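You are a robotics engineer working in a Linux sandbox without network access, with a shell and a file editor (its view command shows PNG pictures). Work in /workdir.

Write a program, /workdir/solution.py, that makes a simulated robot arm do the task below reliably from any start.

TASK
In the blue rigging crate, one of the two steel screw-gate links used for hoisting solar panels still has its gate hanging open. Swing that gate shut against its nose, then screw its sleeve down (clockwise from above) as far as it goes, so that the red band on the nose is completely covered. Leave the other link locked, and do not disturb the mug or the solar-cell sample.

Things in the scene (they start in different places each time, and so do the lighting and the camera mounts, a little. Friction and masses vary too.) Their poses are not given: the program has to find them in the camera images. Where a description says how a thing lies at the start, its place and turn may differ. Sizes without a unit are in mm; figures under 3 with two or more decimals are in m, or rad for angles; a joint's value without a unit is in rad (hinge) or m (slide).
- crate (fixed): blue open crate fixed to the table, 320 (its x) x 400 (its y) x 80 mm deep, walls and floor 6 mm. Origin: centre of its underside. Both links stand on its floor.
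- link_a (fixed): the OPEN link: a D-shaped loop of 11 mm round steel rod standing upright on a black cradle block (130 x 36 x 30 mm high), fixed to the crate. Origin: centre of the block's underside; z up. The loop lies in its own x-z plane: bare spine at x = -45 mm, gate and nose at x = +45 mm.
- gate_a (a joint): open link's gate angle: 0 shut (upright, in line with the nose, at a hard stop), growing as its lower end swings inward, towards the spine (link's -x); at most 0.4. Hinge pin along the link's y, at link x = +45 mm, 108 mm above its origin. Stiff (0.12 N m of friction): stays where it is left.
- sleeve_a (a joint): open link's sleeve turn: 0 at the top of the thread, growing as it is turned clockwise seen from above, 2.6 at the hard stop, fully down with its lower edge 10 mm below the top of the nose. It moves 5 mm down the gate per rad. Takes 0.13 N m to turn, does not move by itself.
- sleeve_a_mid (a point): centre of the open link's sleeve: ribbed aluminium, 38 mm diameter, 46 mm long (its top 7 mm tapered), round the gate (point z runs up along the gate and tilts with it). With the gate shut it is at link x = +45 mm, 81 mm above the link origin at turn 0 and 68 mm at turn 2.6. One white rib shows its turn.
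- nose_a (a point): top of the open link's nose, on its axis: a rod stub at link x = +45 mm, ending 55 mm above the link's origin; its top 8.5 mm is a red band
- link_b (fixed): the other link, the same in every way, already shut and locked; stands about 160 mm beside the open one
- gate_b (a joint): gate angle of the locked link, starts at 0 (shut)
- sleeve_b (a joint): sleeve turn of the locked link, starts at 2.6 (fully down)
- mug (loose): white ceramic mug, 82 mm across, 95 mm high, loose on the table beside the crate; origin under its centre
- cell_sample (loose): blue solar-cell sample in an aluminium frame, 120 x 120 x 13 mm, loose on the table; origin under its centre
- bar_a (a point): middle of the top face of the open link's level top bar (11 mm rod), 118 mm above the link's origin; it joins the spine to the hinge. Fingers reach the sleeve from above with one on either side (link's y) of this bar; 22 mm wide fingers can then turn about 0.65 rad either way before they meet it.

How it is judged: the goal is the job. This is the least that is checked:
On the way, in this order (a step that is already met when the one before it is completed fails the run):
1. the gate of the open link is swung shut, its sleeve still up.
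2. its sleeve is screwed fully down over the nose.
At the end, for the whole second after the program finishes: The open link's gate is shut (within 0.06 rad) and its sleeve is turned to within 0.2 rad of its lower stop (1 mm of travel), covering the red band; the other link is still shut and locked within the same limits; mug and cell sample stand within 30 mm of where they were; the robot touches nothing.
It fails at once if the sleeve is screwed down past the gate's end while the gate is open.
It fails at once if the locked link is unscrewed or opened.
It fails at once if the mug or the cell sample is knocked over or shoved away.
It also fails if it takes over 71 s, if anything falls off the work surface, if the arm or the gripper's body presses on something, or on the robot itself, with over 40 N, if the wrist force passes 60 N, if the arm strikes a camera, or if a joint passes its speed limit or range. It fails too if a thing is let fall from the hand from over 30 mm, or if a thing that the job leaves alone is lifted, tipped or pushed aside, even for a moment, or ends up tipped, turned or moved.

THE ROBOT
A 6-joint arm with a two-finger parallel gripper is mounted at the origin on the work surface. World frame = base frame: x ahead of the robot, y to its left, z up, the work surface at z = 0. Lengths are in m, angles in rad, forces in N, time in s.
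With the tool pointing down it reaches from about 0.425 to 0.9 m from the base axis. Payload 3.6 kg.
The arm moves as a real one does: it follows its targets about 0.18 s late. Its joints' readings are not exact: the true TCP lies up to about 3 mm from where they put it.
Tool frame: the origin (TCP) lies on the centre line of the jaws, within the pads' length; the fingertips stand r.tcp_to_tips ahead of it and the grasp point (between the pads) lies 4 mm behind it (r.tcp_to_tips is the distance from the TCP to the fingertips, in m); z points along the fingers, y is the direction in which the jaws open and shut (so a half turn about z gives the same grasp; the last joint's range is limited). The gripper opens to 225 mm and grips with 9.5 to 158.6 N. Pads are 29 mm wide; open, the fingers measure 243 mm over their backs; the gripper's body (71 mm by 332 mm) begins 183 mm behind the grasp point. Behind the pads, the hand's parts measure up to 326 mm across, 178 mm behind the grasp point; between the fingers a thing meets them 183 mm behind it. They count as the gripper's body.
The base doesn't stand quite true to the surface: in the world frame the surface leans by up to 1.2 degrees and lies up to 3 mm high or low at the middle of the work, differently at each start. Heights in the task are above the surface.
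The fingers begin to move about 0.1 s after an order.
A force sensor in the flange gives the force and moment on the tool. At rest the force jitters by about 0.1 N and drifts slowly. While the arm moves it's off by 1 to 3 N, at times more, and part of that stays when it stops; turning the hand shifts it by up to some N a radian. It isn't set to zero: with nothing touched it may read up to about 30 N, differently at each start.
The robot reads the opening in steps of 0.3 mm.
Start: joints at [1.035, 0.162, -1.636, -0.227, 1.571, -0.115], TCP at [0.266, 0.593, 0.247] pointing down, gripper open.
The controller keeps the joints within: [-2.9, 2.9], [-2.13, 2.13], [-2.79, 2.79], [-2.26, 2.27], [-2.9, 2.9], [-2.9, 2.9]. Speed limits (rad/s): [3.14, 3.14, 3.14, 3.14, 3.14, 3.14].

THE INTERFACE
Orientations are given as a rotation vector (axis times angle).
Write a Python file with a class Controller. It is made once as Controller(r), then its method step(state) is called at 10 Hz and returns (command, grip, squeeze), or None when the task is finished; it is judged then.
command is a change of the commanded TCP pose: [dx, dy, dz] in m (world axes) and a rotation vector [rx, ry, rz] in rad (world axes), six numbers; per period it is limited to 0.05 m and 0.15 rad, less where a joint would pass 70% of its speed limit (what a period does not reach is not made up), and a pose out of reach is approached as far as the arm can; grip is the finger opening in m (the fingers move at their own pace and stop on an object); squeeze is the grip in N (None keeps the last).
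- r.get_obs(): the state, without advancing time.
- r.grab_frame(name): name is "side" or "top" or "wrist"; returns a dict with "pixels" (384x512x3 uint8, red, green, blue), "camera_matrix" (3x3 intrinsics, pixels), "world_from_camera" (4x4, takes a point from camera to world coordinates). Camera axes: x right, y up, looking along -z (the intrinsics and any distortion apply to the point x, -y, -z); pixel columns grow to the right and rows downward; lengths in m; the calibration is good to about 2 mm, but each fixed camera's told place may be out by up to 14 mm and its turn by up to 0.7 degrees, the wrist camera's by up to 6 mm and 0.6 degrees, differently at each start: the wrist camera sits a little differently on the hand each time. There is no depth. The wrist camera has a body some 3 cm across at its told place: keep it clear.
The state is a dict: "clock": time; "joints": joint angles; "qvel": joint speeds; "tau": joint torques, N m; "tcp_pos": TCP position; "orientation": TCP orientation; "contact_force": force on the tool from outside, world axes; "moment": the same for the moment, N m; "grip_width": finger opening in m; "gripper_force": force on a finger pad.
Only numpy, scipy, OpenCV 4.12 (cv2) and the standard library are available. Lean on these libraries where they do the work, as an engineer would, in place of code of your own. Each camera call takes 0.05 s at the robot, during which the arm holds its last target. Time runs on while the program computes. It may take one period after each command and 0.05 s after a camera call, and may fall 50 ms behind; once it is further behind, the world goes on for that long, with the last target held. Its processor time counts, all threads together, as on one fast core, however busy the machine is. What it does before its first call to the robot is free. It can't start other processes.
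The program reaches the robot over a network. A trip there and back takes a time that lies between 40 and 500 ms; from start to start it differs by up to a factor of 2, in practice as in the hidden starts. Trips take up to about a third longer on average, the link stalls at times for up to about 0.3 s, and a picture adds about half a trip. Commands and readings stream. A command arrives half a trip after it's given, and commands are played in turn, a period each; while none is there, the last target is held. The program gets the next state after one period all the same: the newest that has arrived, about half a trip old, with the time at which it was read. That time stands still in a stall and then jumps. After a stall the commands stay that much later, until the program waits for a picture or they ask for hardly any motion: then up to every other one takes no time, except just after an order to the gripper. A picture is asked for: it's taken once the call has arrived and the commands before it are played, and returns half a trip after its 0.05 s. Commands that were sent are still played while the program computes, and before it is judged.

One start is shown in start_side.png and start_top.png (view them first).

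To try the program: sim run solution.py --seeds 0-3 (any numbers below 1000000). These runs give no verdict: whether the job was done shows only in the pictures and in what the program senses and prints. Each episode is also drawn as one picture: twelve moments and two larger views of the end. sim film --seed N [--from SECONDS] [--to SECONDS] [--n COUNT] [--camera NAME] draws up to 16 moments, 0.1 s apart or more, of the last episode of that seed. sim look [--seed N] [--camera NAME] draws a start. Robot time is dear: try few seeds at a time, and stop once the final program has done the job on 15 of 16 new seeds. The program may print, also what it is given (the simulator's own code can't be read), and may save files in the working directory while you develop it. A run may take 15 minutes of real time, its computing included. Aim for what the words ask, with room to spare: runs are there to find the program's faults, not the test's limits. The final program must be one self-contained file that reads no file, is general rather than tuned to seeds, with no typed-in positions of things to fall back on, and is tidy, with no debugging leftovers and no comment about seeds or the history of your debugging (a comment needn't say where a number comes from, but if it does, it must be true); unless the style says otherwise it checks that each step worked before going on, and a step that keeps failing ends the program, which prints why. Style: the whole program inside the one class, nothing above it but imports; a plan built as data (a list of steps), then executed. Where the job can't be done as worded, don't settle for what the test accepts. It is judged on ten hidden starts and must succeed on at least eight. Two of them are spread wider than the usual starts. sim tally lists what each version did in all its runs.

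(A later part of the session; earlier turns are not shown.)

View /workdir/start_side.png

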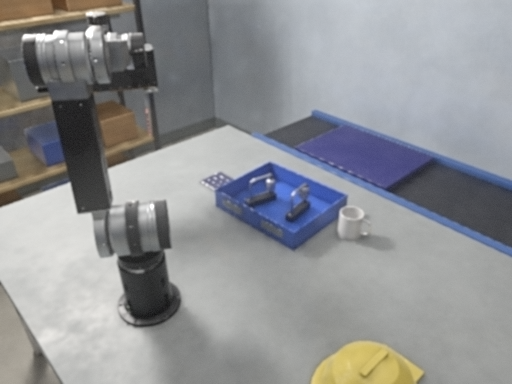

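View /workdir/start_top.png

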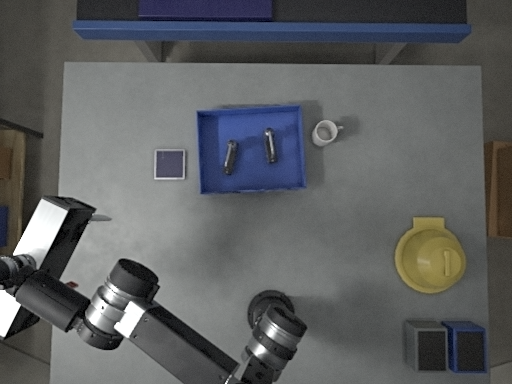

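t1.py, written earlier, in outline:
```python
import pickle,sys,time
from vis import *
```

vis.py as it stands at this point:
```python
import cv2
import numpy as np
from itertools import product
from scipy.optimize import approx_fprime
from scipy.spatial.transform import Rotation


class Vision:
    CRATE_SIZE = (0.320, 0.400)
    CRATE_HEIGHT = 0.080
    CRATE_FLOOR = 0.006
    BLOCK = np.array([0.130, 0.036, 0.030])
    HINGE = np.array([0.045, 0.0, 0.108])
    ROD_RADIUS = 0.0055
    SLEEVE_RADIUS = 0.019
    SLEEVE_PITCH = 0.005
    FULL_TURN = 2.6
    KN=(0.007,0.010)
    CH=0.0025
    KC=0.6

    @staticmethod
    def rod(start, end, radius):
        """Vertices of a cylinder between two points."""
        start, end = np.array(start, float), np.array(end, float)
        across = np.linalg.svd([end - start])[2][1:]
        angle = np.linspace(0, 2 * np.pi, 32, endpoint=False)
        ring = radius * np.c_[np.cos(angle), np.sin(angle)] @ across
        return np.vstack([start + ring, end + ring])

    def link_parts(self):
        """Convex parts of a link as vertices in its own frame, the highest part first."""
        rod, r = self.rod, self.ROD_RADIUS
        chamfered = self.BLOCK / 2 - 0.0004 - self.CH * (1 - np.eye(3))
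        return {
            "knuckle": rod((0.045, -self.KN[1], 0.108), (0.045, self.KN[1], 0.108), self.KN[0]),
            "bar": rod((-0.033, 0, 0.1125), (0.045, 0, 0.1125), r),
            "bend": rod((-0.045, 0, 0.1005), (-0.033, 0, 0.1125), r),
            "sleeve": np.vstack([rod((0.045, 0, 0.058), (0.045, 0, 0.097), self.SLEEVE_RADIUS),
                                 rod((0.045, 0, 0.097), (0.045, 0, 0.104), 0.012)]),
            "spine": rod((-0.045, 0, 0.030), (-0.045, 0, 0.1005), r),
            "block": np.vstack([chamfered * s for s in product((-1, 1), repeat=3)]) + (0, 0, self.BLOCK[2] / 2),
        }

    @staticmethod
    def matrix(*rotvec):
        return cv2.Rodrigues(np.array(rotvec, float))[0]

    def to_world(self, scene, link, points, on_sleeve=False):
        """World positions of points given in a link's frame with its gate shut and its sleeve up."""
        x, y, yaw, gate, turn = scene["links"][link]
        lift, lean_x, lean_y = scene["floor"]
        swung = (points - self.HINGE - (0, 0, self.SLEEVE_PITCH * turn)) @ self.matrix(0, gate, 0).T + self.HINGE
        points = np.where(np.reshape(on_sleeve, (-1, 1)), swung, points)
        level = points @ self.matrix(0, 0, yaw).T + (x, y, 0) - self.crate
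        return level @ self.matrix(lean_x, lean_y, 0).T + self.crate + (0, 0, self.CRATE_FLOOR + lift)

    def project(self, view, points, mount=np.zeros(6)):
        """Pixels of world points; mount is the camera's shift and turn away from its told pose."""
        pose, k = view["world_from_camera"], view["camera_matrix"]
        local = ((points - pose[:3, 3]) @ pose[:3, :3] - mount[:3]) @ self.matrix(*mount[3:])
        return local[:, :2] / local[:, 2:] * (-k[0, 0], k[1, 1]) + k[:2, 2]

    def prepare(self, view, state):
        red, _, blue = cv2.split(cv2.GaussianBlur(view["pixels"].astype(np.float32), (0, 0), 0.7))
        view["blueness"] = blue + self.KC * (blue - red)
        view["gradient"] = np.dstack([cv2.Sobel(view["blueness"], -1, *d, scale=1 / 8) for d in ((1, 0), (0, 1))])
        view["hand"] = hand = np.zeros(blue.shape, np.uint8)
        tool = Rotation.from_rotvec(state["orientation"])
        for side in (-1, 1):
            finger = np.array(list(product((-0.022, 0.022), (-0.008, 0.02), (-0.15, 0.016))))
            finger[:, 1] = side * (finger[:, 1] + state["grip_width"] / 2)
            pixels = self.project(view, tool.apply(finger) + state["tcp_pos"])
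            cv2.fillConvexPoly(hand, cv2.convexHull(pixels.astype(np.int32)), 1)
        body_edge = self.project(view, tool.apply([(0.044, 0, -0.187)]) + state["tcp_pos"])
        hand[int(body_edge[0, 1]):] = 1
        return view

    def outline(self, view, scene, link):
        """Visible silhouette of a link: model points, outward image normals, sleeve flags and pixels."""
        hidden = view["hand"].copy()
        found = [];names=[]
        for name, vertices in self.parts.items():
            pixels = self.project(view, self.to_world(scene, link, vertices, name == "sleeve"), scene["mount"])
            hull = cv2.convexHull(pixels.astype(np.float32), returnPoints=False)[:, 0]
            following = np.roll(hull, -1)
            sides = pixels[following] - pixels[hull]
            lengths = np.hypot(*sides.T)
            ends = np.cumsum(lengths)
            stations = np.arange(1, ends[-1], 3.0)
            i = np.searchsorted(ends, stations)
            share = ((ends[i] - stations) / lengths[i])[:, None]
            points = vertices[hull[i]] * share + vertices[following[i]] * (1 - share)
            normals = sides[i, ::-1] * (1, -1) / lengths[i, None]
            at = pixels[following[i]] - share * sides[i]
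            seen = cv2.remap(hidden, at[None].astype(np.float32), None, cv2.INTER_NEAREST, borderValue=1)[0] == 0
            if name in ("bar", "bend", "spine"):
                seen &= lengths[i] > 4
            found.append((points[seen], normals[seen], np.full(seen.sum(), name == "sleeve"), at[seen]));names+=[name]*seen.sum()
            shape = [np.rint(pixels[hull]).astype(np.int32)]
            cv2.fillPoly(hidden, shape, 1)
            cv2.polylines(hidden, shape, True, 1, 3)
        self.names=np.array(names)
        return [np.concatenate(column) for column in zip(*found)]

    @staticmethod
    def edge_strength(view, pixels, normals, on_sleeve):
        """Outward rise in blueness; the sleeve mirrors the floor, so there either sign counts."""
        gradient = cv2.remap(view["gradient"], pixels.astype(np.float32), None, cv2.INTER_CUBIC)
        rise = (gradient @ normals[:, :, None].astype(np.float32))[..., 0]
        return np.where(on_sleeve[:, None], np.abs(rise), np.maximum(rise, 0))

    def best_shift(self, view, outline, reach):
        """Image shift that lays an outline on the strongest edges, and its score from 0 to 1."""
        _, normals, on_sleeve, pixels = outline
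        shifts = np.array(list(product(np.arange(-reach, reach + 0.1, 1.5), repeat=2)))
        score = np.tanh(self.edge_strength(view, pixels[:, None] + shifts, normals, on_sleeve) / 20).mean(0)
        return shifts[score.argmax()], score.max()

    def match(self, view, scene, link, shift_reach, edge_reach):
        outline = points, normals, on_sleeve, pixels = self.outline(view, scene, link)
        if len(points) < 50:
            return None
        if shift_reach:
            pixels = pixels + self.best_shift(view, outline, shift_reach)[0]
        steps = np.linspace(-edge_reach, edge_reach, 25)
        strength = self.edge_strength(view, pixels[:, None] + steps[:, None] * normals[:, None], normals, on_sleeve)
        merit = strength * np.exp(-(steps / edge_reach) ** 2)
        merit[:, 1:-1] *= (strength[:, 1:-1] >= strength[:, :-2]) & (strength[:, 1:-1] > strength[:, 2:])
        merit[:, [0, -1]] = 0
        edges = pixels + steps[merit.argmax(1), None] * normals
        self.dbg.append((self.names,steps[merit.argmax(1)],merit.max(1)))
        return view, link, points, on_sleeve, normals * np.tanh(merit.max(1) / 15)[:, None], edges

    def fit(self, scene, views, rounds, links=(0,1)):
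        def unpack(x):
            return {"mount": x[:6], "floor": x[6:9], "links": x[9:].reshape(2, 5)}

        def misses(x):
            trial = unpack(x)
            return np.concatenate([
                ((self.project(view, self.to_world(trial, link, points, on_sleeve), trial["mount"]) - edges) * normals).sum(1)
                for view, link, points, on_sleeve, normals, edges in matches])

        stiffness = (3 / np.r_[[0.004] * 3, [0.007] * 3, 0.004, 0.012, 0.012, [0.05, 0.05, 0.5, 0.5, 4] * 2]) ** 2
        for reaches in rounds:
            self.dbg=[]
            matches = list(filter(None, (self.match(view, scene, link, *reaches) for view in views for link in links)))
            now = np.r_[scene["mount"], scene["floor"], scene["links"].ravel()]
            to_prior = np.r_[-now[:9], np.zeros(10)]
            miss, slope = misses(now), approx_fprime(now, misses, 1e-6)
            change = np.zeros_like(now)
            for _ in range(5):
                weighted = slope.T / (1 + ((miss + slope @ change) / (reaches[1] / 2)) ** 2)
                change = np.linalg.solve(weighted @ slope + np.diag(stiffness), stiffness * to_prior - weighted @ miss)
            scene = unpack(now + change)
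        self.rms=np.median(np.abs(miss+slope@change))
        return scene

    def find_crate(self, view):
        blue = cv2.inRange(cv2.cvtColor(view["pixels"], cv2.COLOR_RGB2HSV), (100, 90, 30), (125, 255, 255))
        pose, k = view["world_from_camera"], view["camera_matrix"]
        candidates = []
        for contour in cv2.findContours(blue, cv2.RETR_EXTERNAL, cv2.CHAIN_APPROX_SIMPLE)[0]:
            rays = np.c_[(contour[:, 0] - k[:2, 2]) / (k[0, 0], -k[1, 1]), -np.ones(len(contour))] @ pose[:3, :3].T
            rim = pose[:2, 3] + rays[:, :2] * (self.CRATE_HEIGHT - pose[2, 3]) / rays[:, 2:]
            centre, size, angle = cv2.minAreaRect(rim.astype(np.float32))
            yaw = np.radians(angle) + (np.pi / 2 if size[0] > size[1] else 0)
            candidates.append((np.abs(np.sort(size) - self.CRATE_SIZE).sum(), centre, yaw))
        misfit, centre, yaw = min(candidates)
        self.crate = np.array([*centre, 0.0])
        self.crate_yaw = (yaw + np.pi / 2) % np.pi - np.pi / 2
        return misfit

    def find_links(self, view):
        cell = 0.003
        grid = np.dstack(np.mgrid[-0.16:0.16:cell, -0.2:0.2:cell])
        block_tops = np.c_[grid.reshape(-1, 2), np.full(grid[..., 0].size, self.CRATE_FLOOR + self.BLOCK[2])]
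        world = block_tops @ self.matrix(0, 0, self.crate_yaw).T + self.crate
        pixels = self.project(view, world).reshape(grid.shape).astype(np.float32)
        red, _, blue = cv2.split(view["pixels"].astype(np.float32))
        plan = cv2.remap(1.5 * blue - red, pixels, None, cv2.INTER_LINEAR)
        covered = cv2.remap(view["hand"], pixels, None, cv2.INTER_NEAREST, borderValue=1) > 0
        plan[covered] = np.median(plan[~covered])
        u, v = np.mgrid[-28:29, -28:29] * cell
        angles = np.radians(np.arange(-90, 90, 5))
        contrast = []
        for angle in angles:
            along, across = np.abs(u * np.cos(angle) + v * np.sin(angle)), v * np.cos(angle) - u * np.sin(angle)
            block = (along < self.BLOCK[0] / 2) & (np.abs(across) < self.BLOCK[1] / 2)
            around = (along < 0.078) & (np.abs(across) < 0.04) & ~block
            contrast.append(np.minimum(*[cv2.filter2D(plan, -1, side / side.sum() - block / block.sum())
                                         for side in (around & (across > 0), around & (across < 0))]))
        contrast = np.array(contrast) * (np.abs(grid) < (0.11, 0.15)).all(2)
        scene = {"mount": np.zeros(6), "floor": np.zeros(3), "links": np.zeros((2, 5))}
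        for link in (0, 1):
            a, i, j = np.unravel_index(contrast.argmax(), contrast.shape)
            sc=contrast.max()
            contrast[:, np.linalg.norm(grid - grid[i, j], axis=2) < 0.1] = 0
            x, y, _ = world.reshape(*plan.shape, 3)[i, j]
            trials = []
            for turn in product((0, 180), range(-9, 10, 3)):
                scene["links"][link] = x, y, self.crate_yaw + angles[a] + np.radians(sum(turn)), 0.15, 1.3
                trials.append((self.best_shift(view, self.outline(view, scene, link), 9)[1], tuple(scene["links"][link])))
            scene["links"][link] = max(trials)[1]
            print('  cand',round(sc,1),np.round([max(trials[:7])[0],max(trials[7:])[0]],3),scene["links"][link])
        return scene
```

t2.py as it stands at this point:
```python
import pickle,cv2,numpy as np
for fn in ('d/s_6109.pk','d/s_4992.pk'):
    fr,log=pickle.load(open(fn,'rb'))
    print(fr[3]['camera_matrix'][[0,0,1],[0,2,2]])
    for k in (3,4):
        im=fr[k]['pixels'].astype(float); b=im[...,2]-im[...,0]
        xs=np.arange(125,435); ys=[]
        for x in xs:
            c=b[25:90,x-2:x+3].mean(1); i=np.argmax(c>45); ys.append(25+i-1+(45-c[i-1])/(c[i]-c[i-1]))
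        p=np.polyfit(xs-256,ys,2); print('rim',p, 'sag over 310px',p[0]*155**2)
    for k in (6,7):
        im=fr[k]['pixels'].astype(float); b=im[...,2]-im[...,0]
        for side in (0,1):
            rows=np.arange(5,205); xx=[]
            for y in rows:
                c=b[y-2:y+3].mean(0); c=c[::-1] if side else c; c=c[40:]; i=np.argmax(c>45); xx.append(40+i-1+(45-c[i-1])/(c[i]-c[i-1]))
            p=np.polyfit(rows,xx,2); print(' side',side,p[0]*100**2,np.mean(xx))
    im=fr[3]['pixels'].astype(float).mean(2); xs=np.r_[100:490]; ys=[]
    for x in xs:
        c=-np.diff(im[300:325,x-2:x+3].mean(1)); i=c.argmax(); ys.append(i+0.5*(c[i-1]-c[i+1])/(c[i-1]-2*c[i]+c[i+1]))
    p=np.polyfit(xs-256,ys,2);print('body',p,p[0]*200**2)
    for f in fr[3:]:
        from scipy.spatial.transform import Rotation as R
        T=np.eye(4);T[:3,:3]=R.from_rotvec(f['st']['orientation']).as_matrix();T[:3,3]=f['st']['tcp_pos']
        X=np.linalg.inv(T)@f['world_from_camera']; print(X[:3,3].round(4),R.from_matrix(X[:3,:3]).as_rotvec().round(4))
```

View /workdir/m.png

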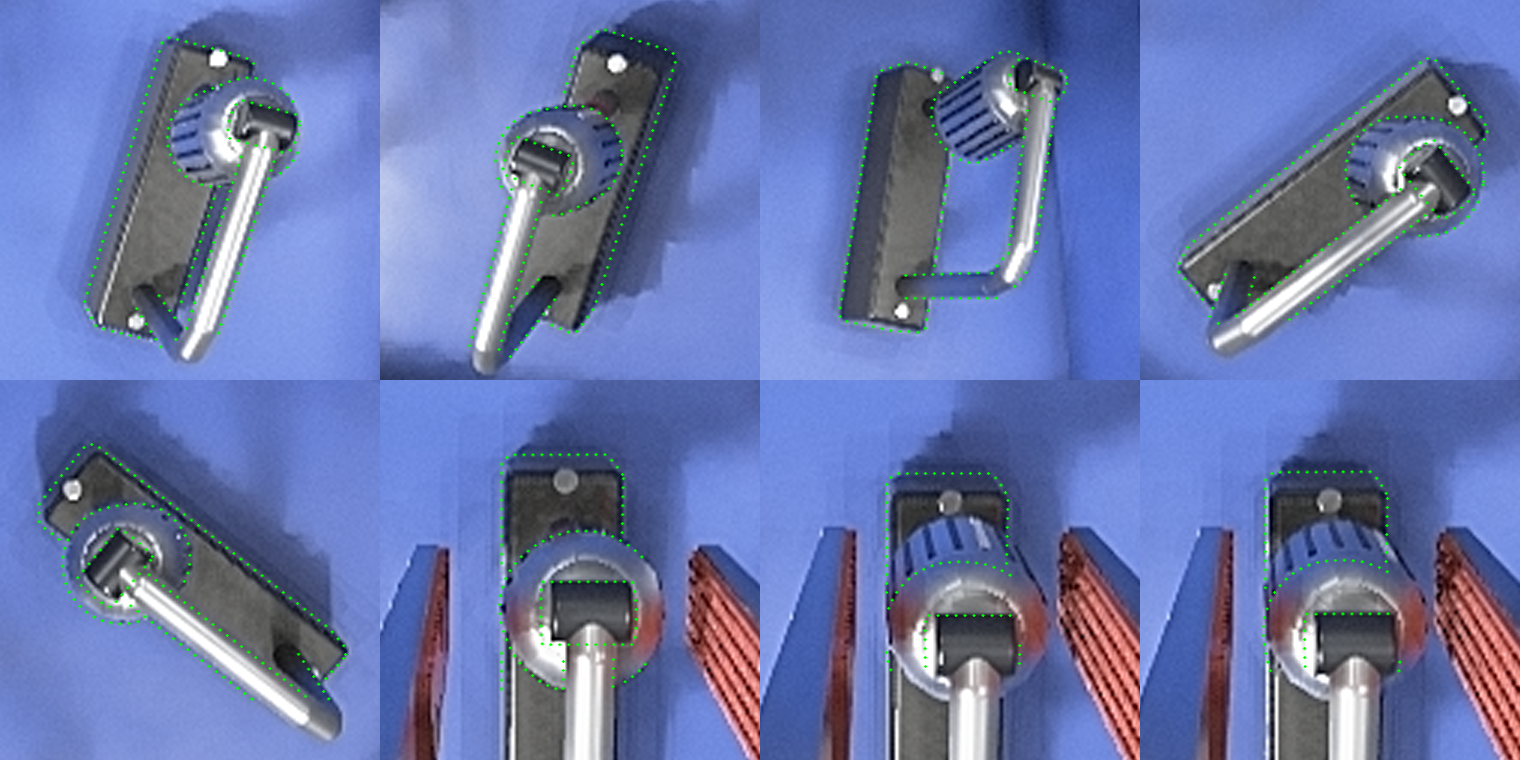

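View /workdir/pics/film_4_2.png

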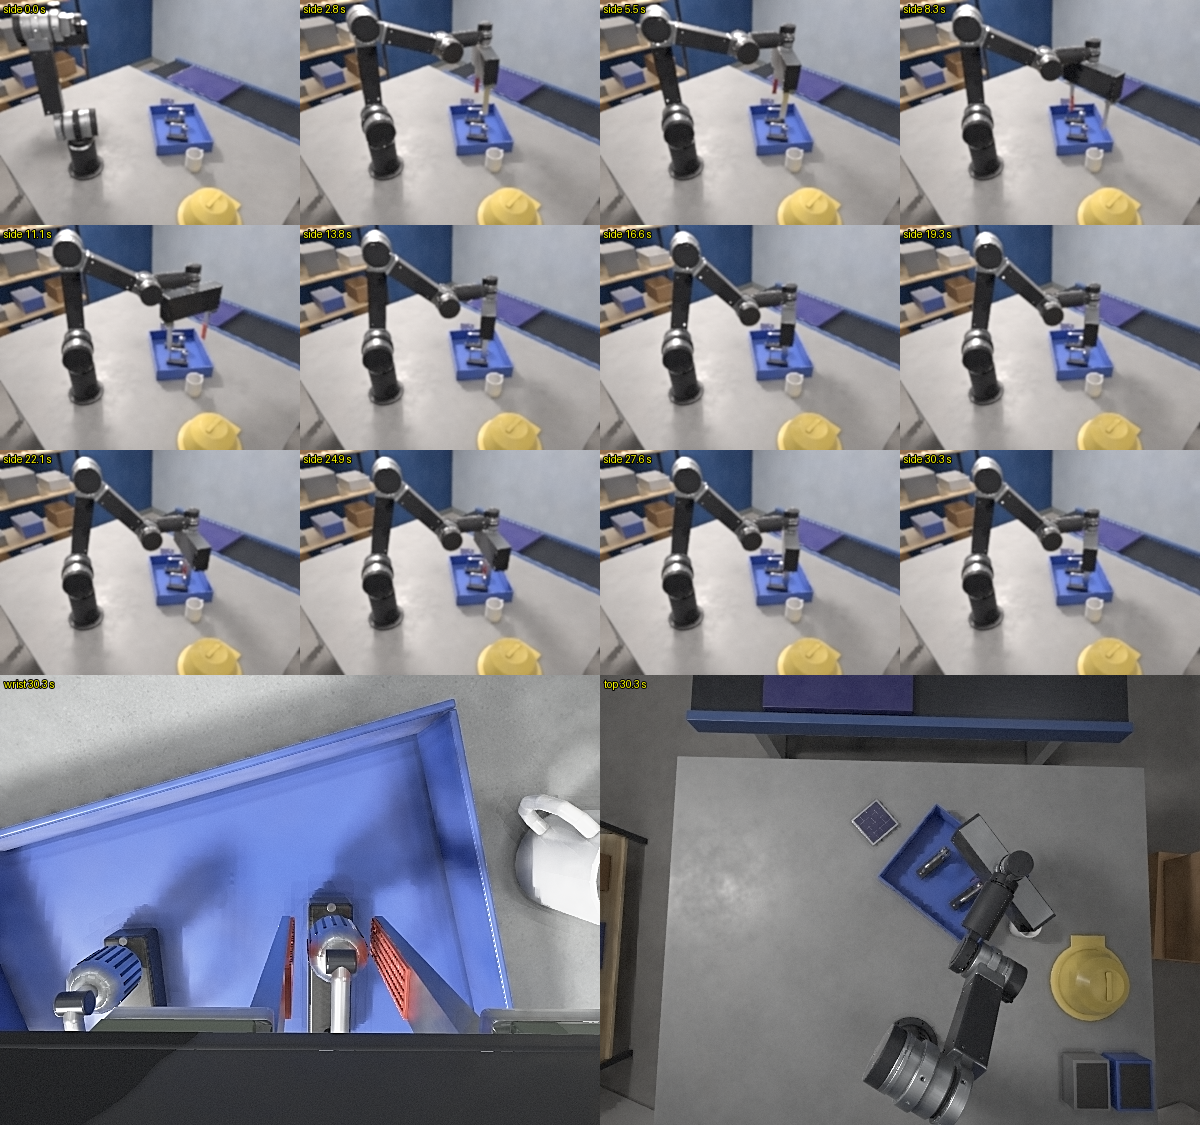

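```bash
cd /workdir; cat > t3.py <<'E'
import sys,pickle
from t1 import *
D=pickle.load(open(sys.argv[1],'rb')); V=Vision(); V.parts=V.link_parts(); V.find_crate(D['top'])
vs=[V.prepare(v,v['st']) for v in D['views']]
sc=D['scene']
def pr(sc): print(sc['mount']*1e3,sc['floor']*1e3,sc['links'].ravel(),round(V.rms,3))
np.set_printoptions(precision=4,linewidth=220)
for i in range(5):
    sc=V.fit(sc,vs[:5],[(0,3)]*3); pr(sc)
sc=V.fit(sc,vs[:6],[(6,3),(0,3),(0,3),(0,2)]); pr(sc)
for i in range(3):
    sc=V.fit(sc,vs[:6],[(0,2)]*3); pr(sc)
draw(V,vs,sc,'m.png')
for v in vs:
    T=np.eye(4);T[:3,:3]=Rotation.from_rotvec(v['st']['orientation']).as_matrix();T[:3,3]=v['st']['tcp_pos']
    print((np.linalg.inv(T)@v['world_from_camera'])[:3,3],v['st']['joints'])
E
OMP_NUM_THREADS=1 python3 t3.py d/r_5823.pk
```

View /workdir/m.png

```text
[-1.0676  3.088   3.0165  0.4897  2.774  -4.2283] [-2.6701  7.7162  1.0467] [ 0.6199 -0.0715 -0.8651 -0.0007  2.2412  0.5095 -0.1892 -0.9204  0.2604  0.3667] 0.418
[-1.0826  2.8137  3.1393  0.9411  2.789  -4.4075] [-2.6873  8.1077  0.7074] [ 0.6199 -0.0715 -0.8653  0.0003  2.276   0.5095 -0.1891 -0.9218  0.2592  0.3598] 0.421
[-1.1192  2.8606  3.1827  0.9101  2.7487 -4.3851] [-2.72    8.622   0.7133] [ 0.6199 -0.0714 -0.8652 -0.0001  2.2429  0.5095 -0.1892 -0.9223  0.2595  0.4179] 0.419
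[-1.141   2.7955  3.1912  0.9592  2.6685 -4.5449] [-2.735  8.689  0.698] [ 0.6199 -0.0714 -0.8651  0.0005  2.2619  0.5094 -0.1892 -0.9236  0.2576  0.4533] 0.427
[-1.1405  2.7979  3.1777  0.9637  2.6627 -4.4585] [-2.7271  8.6001  0.7275] [ 0.6199 -0.0714 -0.8652  0.      2.2517  0.5094 -0.1892 -0.9235  0.2576  0.4609] 0.424
[-1.4049  3.0004  3.2536  0.0933  2.1548 -2.956 ] [-3.0281  8.8748  2.6459] [ 0.6195 -0.0712 -0.8644  0.0003  2.1227  0.5094 -0.1891 -0.9158  0.2752  0.1254] 0.288
[-1.3014  2.8451  3.2624 -0.1872  2.4694 -2.4297] [-3.07    9.2424  2.6527] [ 0.6192 -0.0709 -0.8638 -0.0022  2.0482  0.5093 -0.1888 -0.9152  0.283  -0.0201] 0.308
[-1.3031  2.7908  3.1991 -0.1354  2.4117 -2.3992] [-3.0588  9.0221  2.6082] [ 0.6192 -0.071  -0.8639 -0.0016  2.0463  0.5093 -0.1888 -0.9152  0.2837 -0.0398] 0.307
[-1.2936  2.8009  3.2176 -0.187   2.4783 -2.447 ] [-3.0704  9.0695  2.6376] [ 0.6192 -0.0709 -0.8637 -0.0013  2.0535  0.5093 -0.1888 -0.9155  0.2829 -0.0191] 0.302
[ 0.082  -0.0215 -0.2851] [-0.3524  0.0649 -1.8561 -0.3509  1.5708  0.3069]
[ 0.0818 -0.0216 -0.2851] [-0.846   0.167  -1.6427  0.0992  2.0109 -0.2613]
[ 0.0817 -0.0217 -0.2852] [ 0.1285  0.1442 -1.7304 -0.093   1.0596  0.8445]
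[ 0.0817 -0.0214 -0.2851] [-0.5322  0.0757 -2.0008 -0.5034  1.5768 -0.5166]
[ 0.0818 -0.0216 -0.2851] [-0.5335  0.0769 -1.9991 -0.5016  1.5777  1.2817]
[ 0.0818 -0.0216 -0.285 ] [-0.5217  0.2236 -2.1801 -0.8308  1.5775  0.3932]
[ 0.0815 -0.0219 -0.2854] [-0.5315  0.2453 -2.151  -0.8193  1.5772  0.3821]
[ 0.0818 -0.0216 -0.2847] [-0.5295  0.2468 -2.1574 -0.8301  1.5771  0.3847]
```

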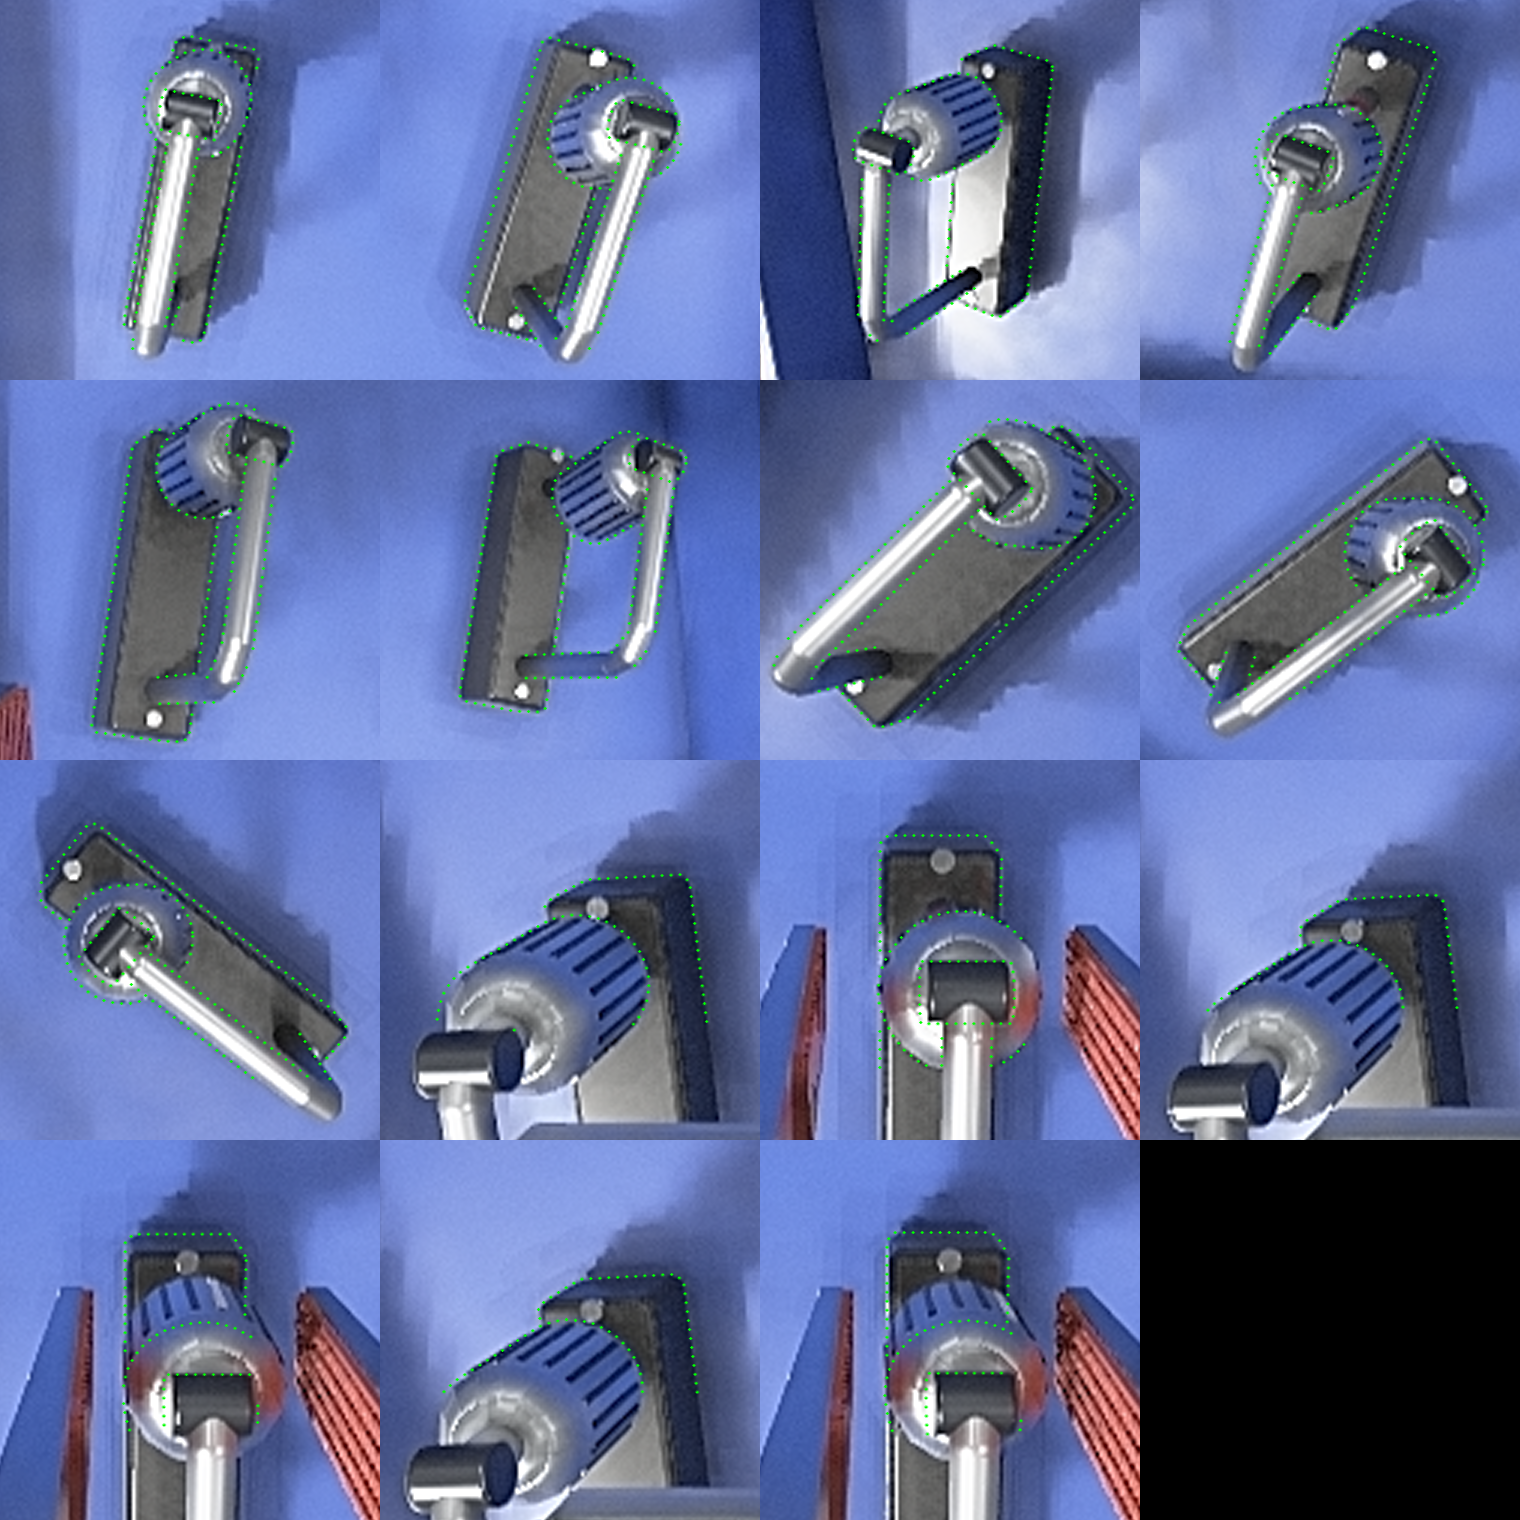

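```bash
cd /workdir; python3 - <<'E'
s=open('vis.py').read()
s=s.replace('''        for name, vertices in self.parts.items():
''','''        for name, vertices in self.parts.items():
            if name == "block":
                vertices = self.without_mirroring_faces(view, scene, link, vertices)
''')
s=s.replace('''    def outline(self''','''    def without_mirroring_faces(self, view, scene, link, vertices):
        """Folds out of sight the block's side faces seen at a grazing angle: they look like the floor."""
        x, y, yaw = scene["links"][link, :3]
        sight = (view["world_from_camera"][:3, 3] - (x, y, 0)) @ self.matrix(0, 0, yaw) - vertices
        slope = sight / sight[:, 2:]
        return vertices - slope * (np.abs(slope) < self.GR) * (self.BLOCK[2] - vertices[:, 2:])

    def read_sleeve(self, scene, link, views, states):
        """The (gate, turn) among states at which the sleeve's outline lies best on the pictures."""
        trial = dict(scene, links=scene["links"].copy())
        scores = []
        for state in states:
            trial["links"][link, 3:] = state
            strengths = []
            for view in views:
                _, normals, on_sleeve, pixels = self.outline(view, trial, link)
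                strengths.append(self.edge_strength(view, pixels[:, None], normals, on_sleeve)[on_sleeve])
            scores.append(np.tanh(np.vstack(strengths) / 20).mean())
        self.sc=np.array(scores)
        return states[np.argmax(scores)]

    def outline(self''').replace("    KC=","    GR=0.4\n    SL=(0.058,0.019,0.097,0.012)\n    KC=")
s=s.replace("rod((0.045, 0, 0.058), (0.045, 0, 0.097), self.SLEEVE_RADIUS)","rod((0.045, 0, self.SL[0]), (0.045, 0, self.SL[2]), self.SL[1])").replace("0.104), 0.012)","0.104), self.SL[3])")
open('vis.py','w').write(s)
E
cat > t4.py <<'E'
import sys,pickle
from t1 import *
np.set_printoptions(precision=4,linewidth=220)
data=[]
for fn in ('d/s_6109.pk','d/s_4992.pk','d/r_5823.pk'):
    D=pickle.load(open(fn,'rb')); V=Vision(); V.parts=V.link_parts()
    if isinstance(D,dict): top,fr,n=D['top'],D['views'],6
    else: top,fr,n=D[0][0],D[0][3:],8
    V.find_crate(top); vs=[V.prepare(v,v['st']) for v in fr]
    sc=V.find_links(vs[0]); sc=V.fit(sc,vs[:1],[(9,3),(0,3)]); sc=V.fit(sc,vs[:n],[(12,3),(4.5,4),(0,4),(0,3),(0,2)])
    def pr(sc): print(sc['mount']*1e3,sc['floor']*1e3,sc['links'].ravel(),round(V.rms,3))
    for gr in (0,0.3,0.4,0.5):
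        V.GR=gr; s=V.fit(sc,vs[:n],[(0,3),(0,3),(0,2),(0,2)]); print(gr,end=' '); pr(s)
    V.GR=0.4; sc=V.fit(sc,vs[:n],[(0,3),(0,3),(0,2),(0,2)])
    for SL in ((0.058,0.019,0.097,0.012),(0.059,0.019,0.097,0.012),(0.059,0.0187,0.097,0.014),(0.059,0.0187,0.098,0.014),(0.060,0.0187,0.099,0.015)):
        V.SL=SL; V.parts=V.link_parts(); s=V.fit(sc,vs[:n],[(0,2)]*3); nn,d,m=map(np.concatenate,zip(*V.dbg)); q=(nn=='sleeve')&(m>8)
        print(SL,s['links'][:,3:].ravel(),d[q].mean().round(2),d[q].std().round(3),np.median(abs(d[q])).round(3))
V.SL=(0.059,0.0187,0.097,0.014); V.parts=V.link_parts()
G=[(g,0) for g in np.arange(-0.04,0.42,0.02)]
np.set_printoptions(precision=2)
for k in (5,6,7): print(V.read_sleeve(sc,1,[vs[k]],G),V.sc)
T=[(0,t) for t in np.arange(0,3.6,0.2)]
for k in (0,1,2): print(V.read_sleeve(sc,0,[vs[k]],T),V.sc)
draw(V,vs,sc,'m.png')
E
OMP_NUM_THREADS=1 python3 t4.py
```

View /workdir/m.png

```text
  cand 103.2 [0.501 0.401] [ 0.6518 -0.0094 -0.8204  0.15    1.3   ]
  cand 85.2 [0.577 0.424] [ 0.5583 -0.142  -0.384   0.15    1.3   ]
0 [ -0.7697   1.4521   0.0908   3.4178  -1.0908 -13.1839] [-0.5002 14.1125  2.3293] [ 0.6561 -0.0108 -0.8416  0.0023  2.2104  0.5619 -0.1406 -0.4031  0.1919  0.1591] 0.184
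0.3 [ -1.5721   2.1376   0.1464   1.4715  -3.2483 -14.2987] [-0.3311 11.5911  3.3857] [ 0.6559 -0.0112 -0.8411  0.0049  2.1545  0.5619 -0.1407 -0.4054  0.1956  0.1551] 0.176
0.4 [ -1.8126   2.2358   0.581    1.0234  -3.7882 -14.4328] [-0.1834 11.5887  2.8917] [ 0.656  -0.0112 -0.8405  0.0049  2.1549  0.5619 -0.1407 -0.4062  0.1969  0.1453] 0.206
0.5 [ -1.9288   2.2232   0.5666   1.0682  -4.104  -14.41  ] [-0.2199 11.5549  3.0756] [ 0.656  -0.0112 -0.8401  0.0049  2.072   0.5619 -0.1407 -0.406   0.1964  0.1353] 0.187
(0.058, 0.019, 0.097, 0.012) [0.0051 2.1534 0.1956 0.1398] -0.24 0.654 0.5
(0.059, 0.019, 0.097, 0.012) [0.0053 2.3348 0.195  0.2516] -0.16 0.621 0.5
(0.059, 0.0187, 0.097, 0.014) [0.0035 2.3635 0.1985 0.2163] 0.02 0.646 0.333
(0.059, 0.0187, 0.098, 0.014) [0.004  2.4237 0.1967 0.3277] -0.04 0.674 0.333
(0.06, 0.0187, 0.099, 0.015) [0.0045 2.6047 0.1973 0.5269] -0.05 0.663 0.333
  cand 86.7 [0.432 0.338] [0.458  0.0797 0.4352 0.15   1.3   ]
  cand 65.6 [0.52  0.387] [ 0.5399 -0.0609  0.4003  0.15    1.3   ]
0 [  4.5317   1.3373   1.2072   1.0229   1.1421 -11.5287] [-0.9829  0.2161 19.252 ] [ 0.459   0.0835  0.4574  0.0047  2.282   0.5395 -0.0603  0.3837  0.2878 -0.0573] 0.251
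0.3 [  4.2018   1.1384   0.1732   1.6407   0.1471 -12.1803] [-1.4069  2.3532 13.7892] [ 0.4599  0.0832  0.4602  0.0128  2.2479  0.5397 -0.0599  0.3823  0.2915 -0.1205] 0.302
0.4 [  4.1613   1.2351   0.5128   1.2234   0.0881 -12.2682] [-1.2528  2.9688 13.6875] [ 0.4599  0.0832  0.4606  0.013   2.2589  0.5397 -0.0598  0.3806  0.2932 -0.1177] 0.313
0.5 [  3.7593   1.3536   0.5452   0.9454  -0.9004 -12.7184] [-1.2715  3.8021 14.0757] [ 0.4599  0.0833  0.4607  0.0127  2.2564  0.5397 -0.0598  0.3797  0.2942 -0.1645] 0.31
(0.058, 0.019, 0.097, 0.012) [ 0.0131  2.238   0.2933 -0.1243] -0.25 0.712 0.5
(0.059, 0.019, 0.097, 0.012) [0.0132 2.4461 0.2957 0.0258] -0.2 0.682 0.5
(0.059, 0.0187, 0.097, 0.014) [0.0081 2.4492 0.2965 0.0386] -0.06 0.656 0.5
(0.059, 0.0187, 0.098, 0.014) [0.0098 2.488  0.2947 0.1103] -0.09 0.708 0.5
(0.06, 0.0187, 0.099, 0.015) [0.0097 2.6807 0.2951 0.3093] -0.1 0.704 0.5
  cand 86.4 [0.499 0.391] [ 0.6137 -0.0788 -0.8701  0.15    1.3   ]
  cand 69.3 [0.585 0.459] [ 0.5038 -0.1909 -0.9399  0.15    1.3   ]
0 [-1.0571  2.9013  3.1459 -0.5024  3.1575 -2.4956] [-3.2449 11.0524  1.3156] [ 0.6193 -0.0708 -0.8642 -0.0016  2.0618  0.5092 -0.1887 -0.9189  0.2745  0.1795] 0.26
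0.3 [-0.5073  2.3252  2.2418 -0.3753  3.7968 -2.5709] [-3.9041 11.0092 -0.4206] [ 0.6187 -0.071  -0.8627  0.0031  1.9541  0.5086 -0.1885 -0.919   0.2771  0.1209] 0.293
0.4 [-0.3759  2.4402  2.5943 -0.608   4.3328 -2.9979] [-4.1962 10.4086 -1.7795] [ 0.619  -0.071  -0.8627  0.0052  1.9106  0.5087 -0.1885 -0.9191  0.2785  0.0743] 0.309
0.5 [-0.3803  2.57    2.8065 -0.8605  4.2935 -2.6993] [-4.2149 10.3255 -1.8809] [ 0.619  -0.071  -0.8621  0.0034  1.8961  0.5087 -0.1886 -0.9183  0.2798  0.0555] 0.314
(0.058, 0.019, 0.097, 0.012) [0.0048 1.9013 0.2799 0.0632] -0.19 0.729 0.5
(0.059, 0.019, 0.097, 0.012) [0.0044 2.1204 0.279  0.0569] -0.13 0.704 0.5
(0.059, 0.0187, 0.097, 0.014) [ 0.0016  2.221   0.2708 -0.0376] -0.04 0.739 0.5
(0.059, 0.0187, 0.098, 0.014) [0.0037 2.2355 0.2716 0.1257] -0.04 0.732 0.5
(0.06, 0.0187, 0.099, 0.015) [0.0037 2.4288 0.273  0.2982] -0.04 0.725 0.5
(np.float64(0.32), 0) [0.47 0.48 0.48 0.45 0.42 0.4  0.38 0.37 0.37 0.34 0.37 0.45 0.54 0.59 0.67 0.71 0.73 0.75 0.75 0.66 0.57 0.55 0.5 ]
(np.float64(0.0), 0) [0.64 0.76 0.82 0.8  0.7  0.64 0.58 0.55 0.53 0.52 0.49 0.46 0.47 0.46 0.49 0.44 0.42 0.43 0.43 0.45 0.45 0.43 0.43]
(np.float64(0.04), 0) [0.59 0.62 0.71 0.88 0.91 0.83 0.62 0.58 0.54 0.5  0.5  0.5  0.42 0.41 0.42 0.44 0.44 0.46 0.48 0.5  0.48 0.46 0.46]
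(0, np.float64(1.6)) [0.63 0.63 0.62 0.62 0.62 0.62 0.62 0.62 0.63 0.63 0.62 0.62 0.61 0.59 0.59 0.58 0.58 0.58]
(0, np.float64(2.2)) [0.54 0.54 0.57 0.59 0.62 0.63 0.64 0.67 0.7  0.73 0.77 0.79 0.78 0.76 0.73 0.65 0.65 0.66]
(0, np.float64(2.6)) [0.42 0.45 0.48 0.52 0.54 0.56 0.59 0.62 0.63 0.65 0.66 0.68 0.68 0.7  0.69 0.67 0.64 0.61]
```

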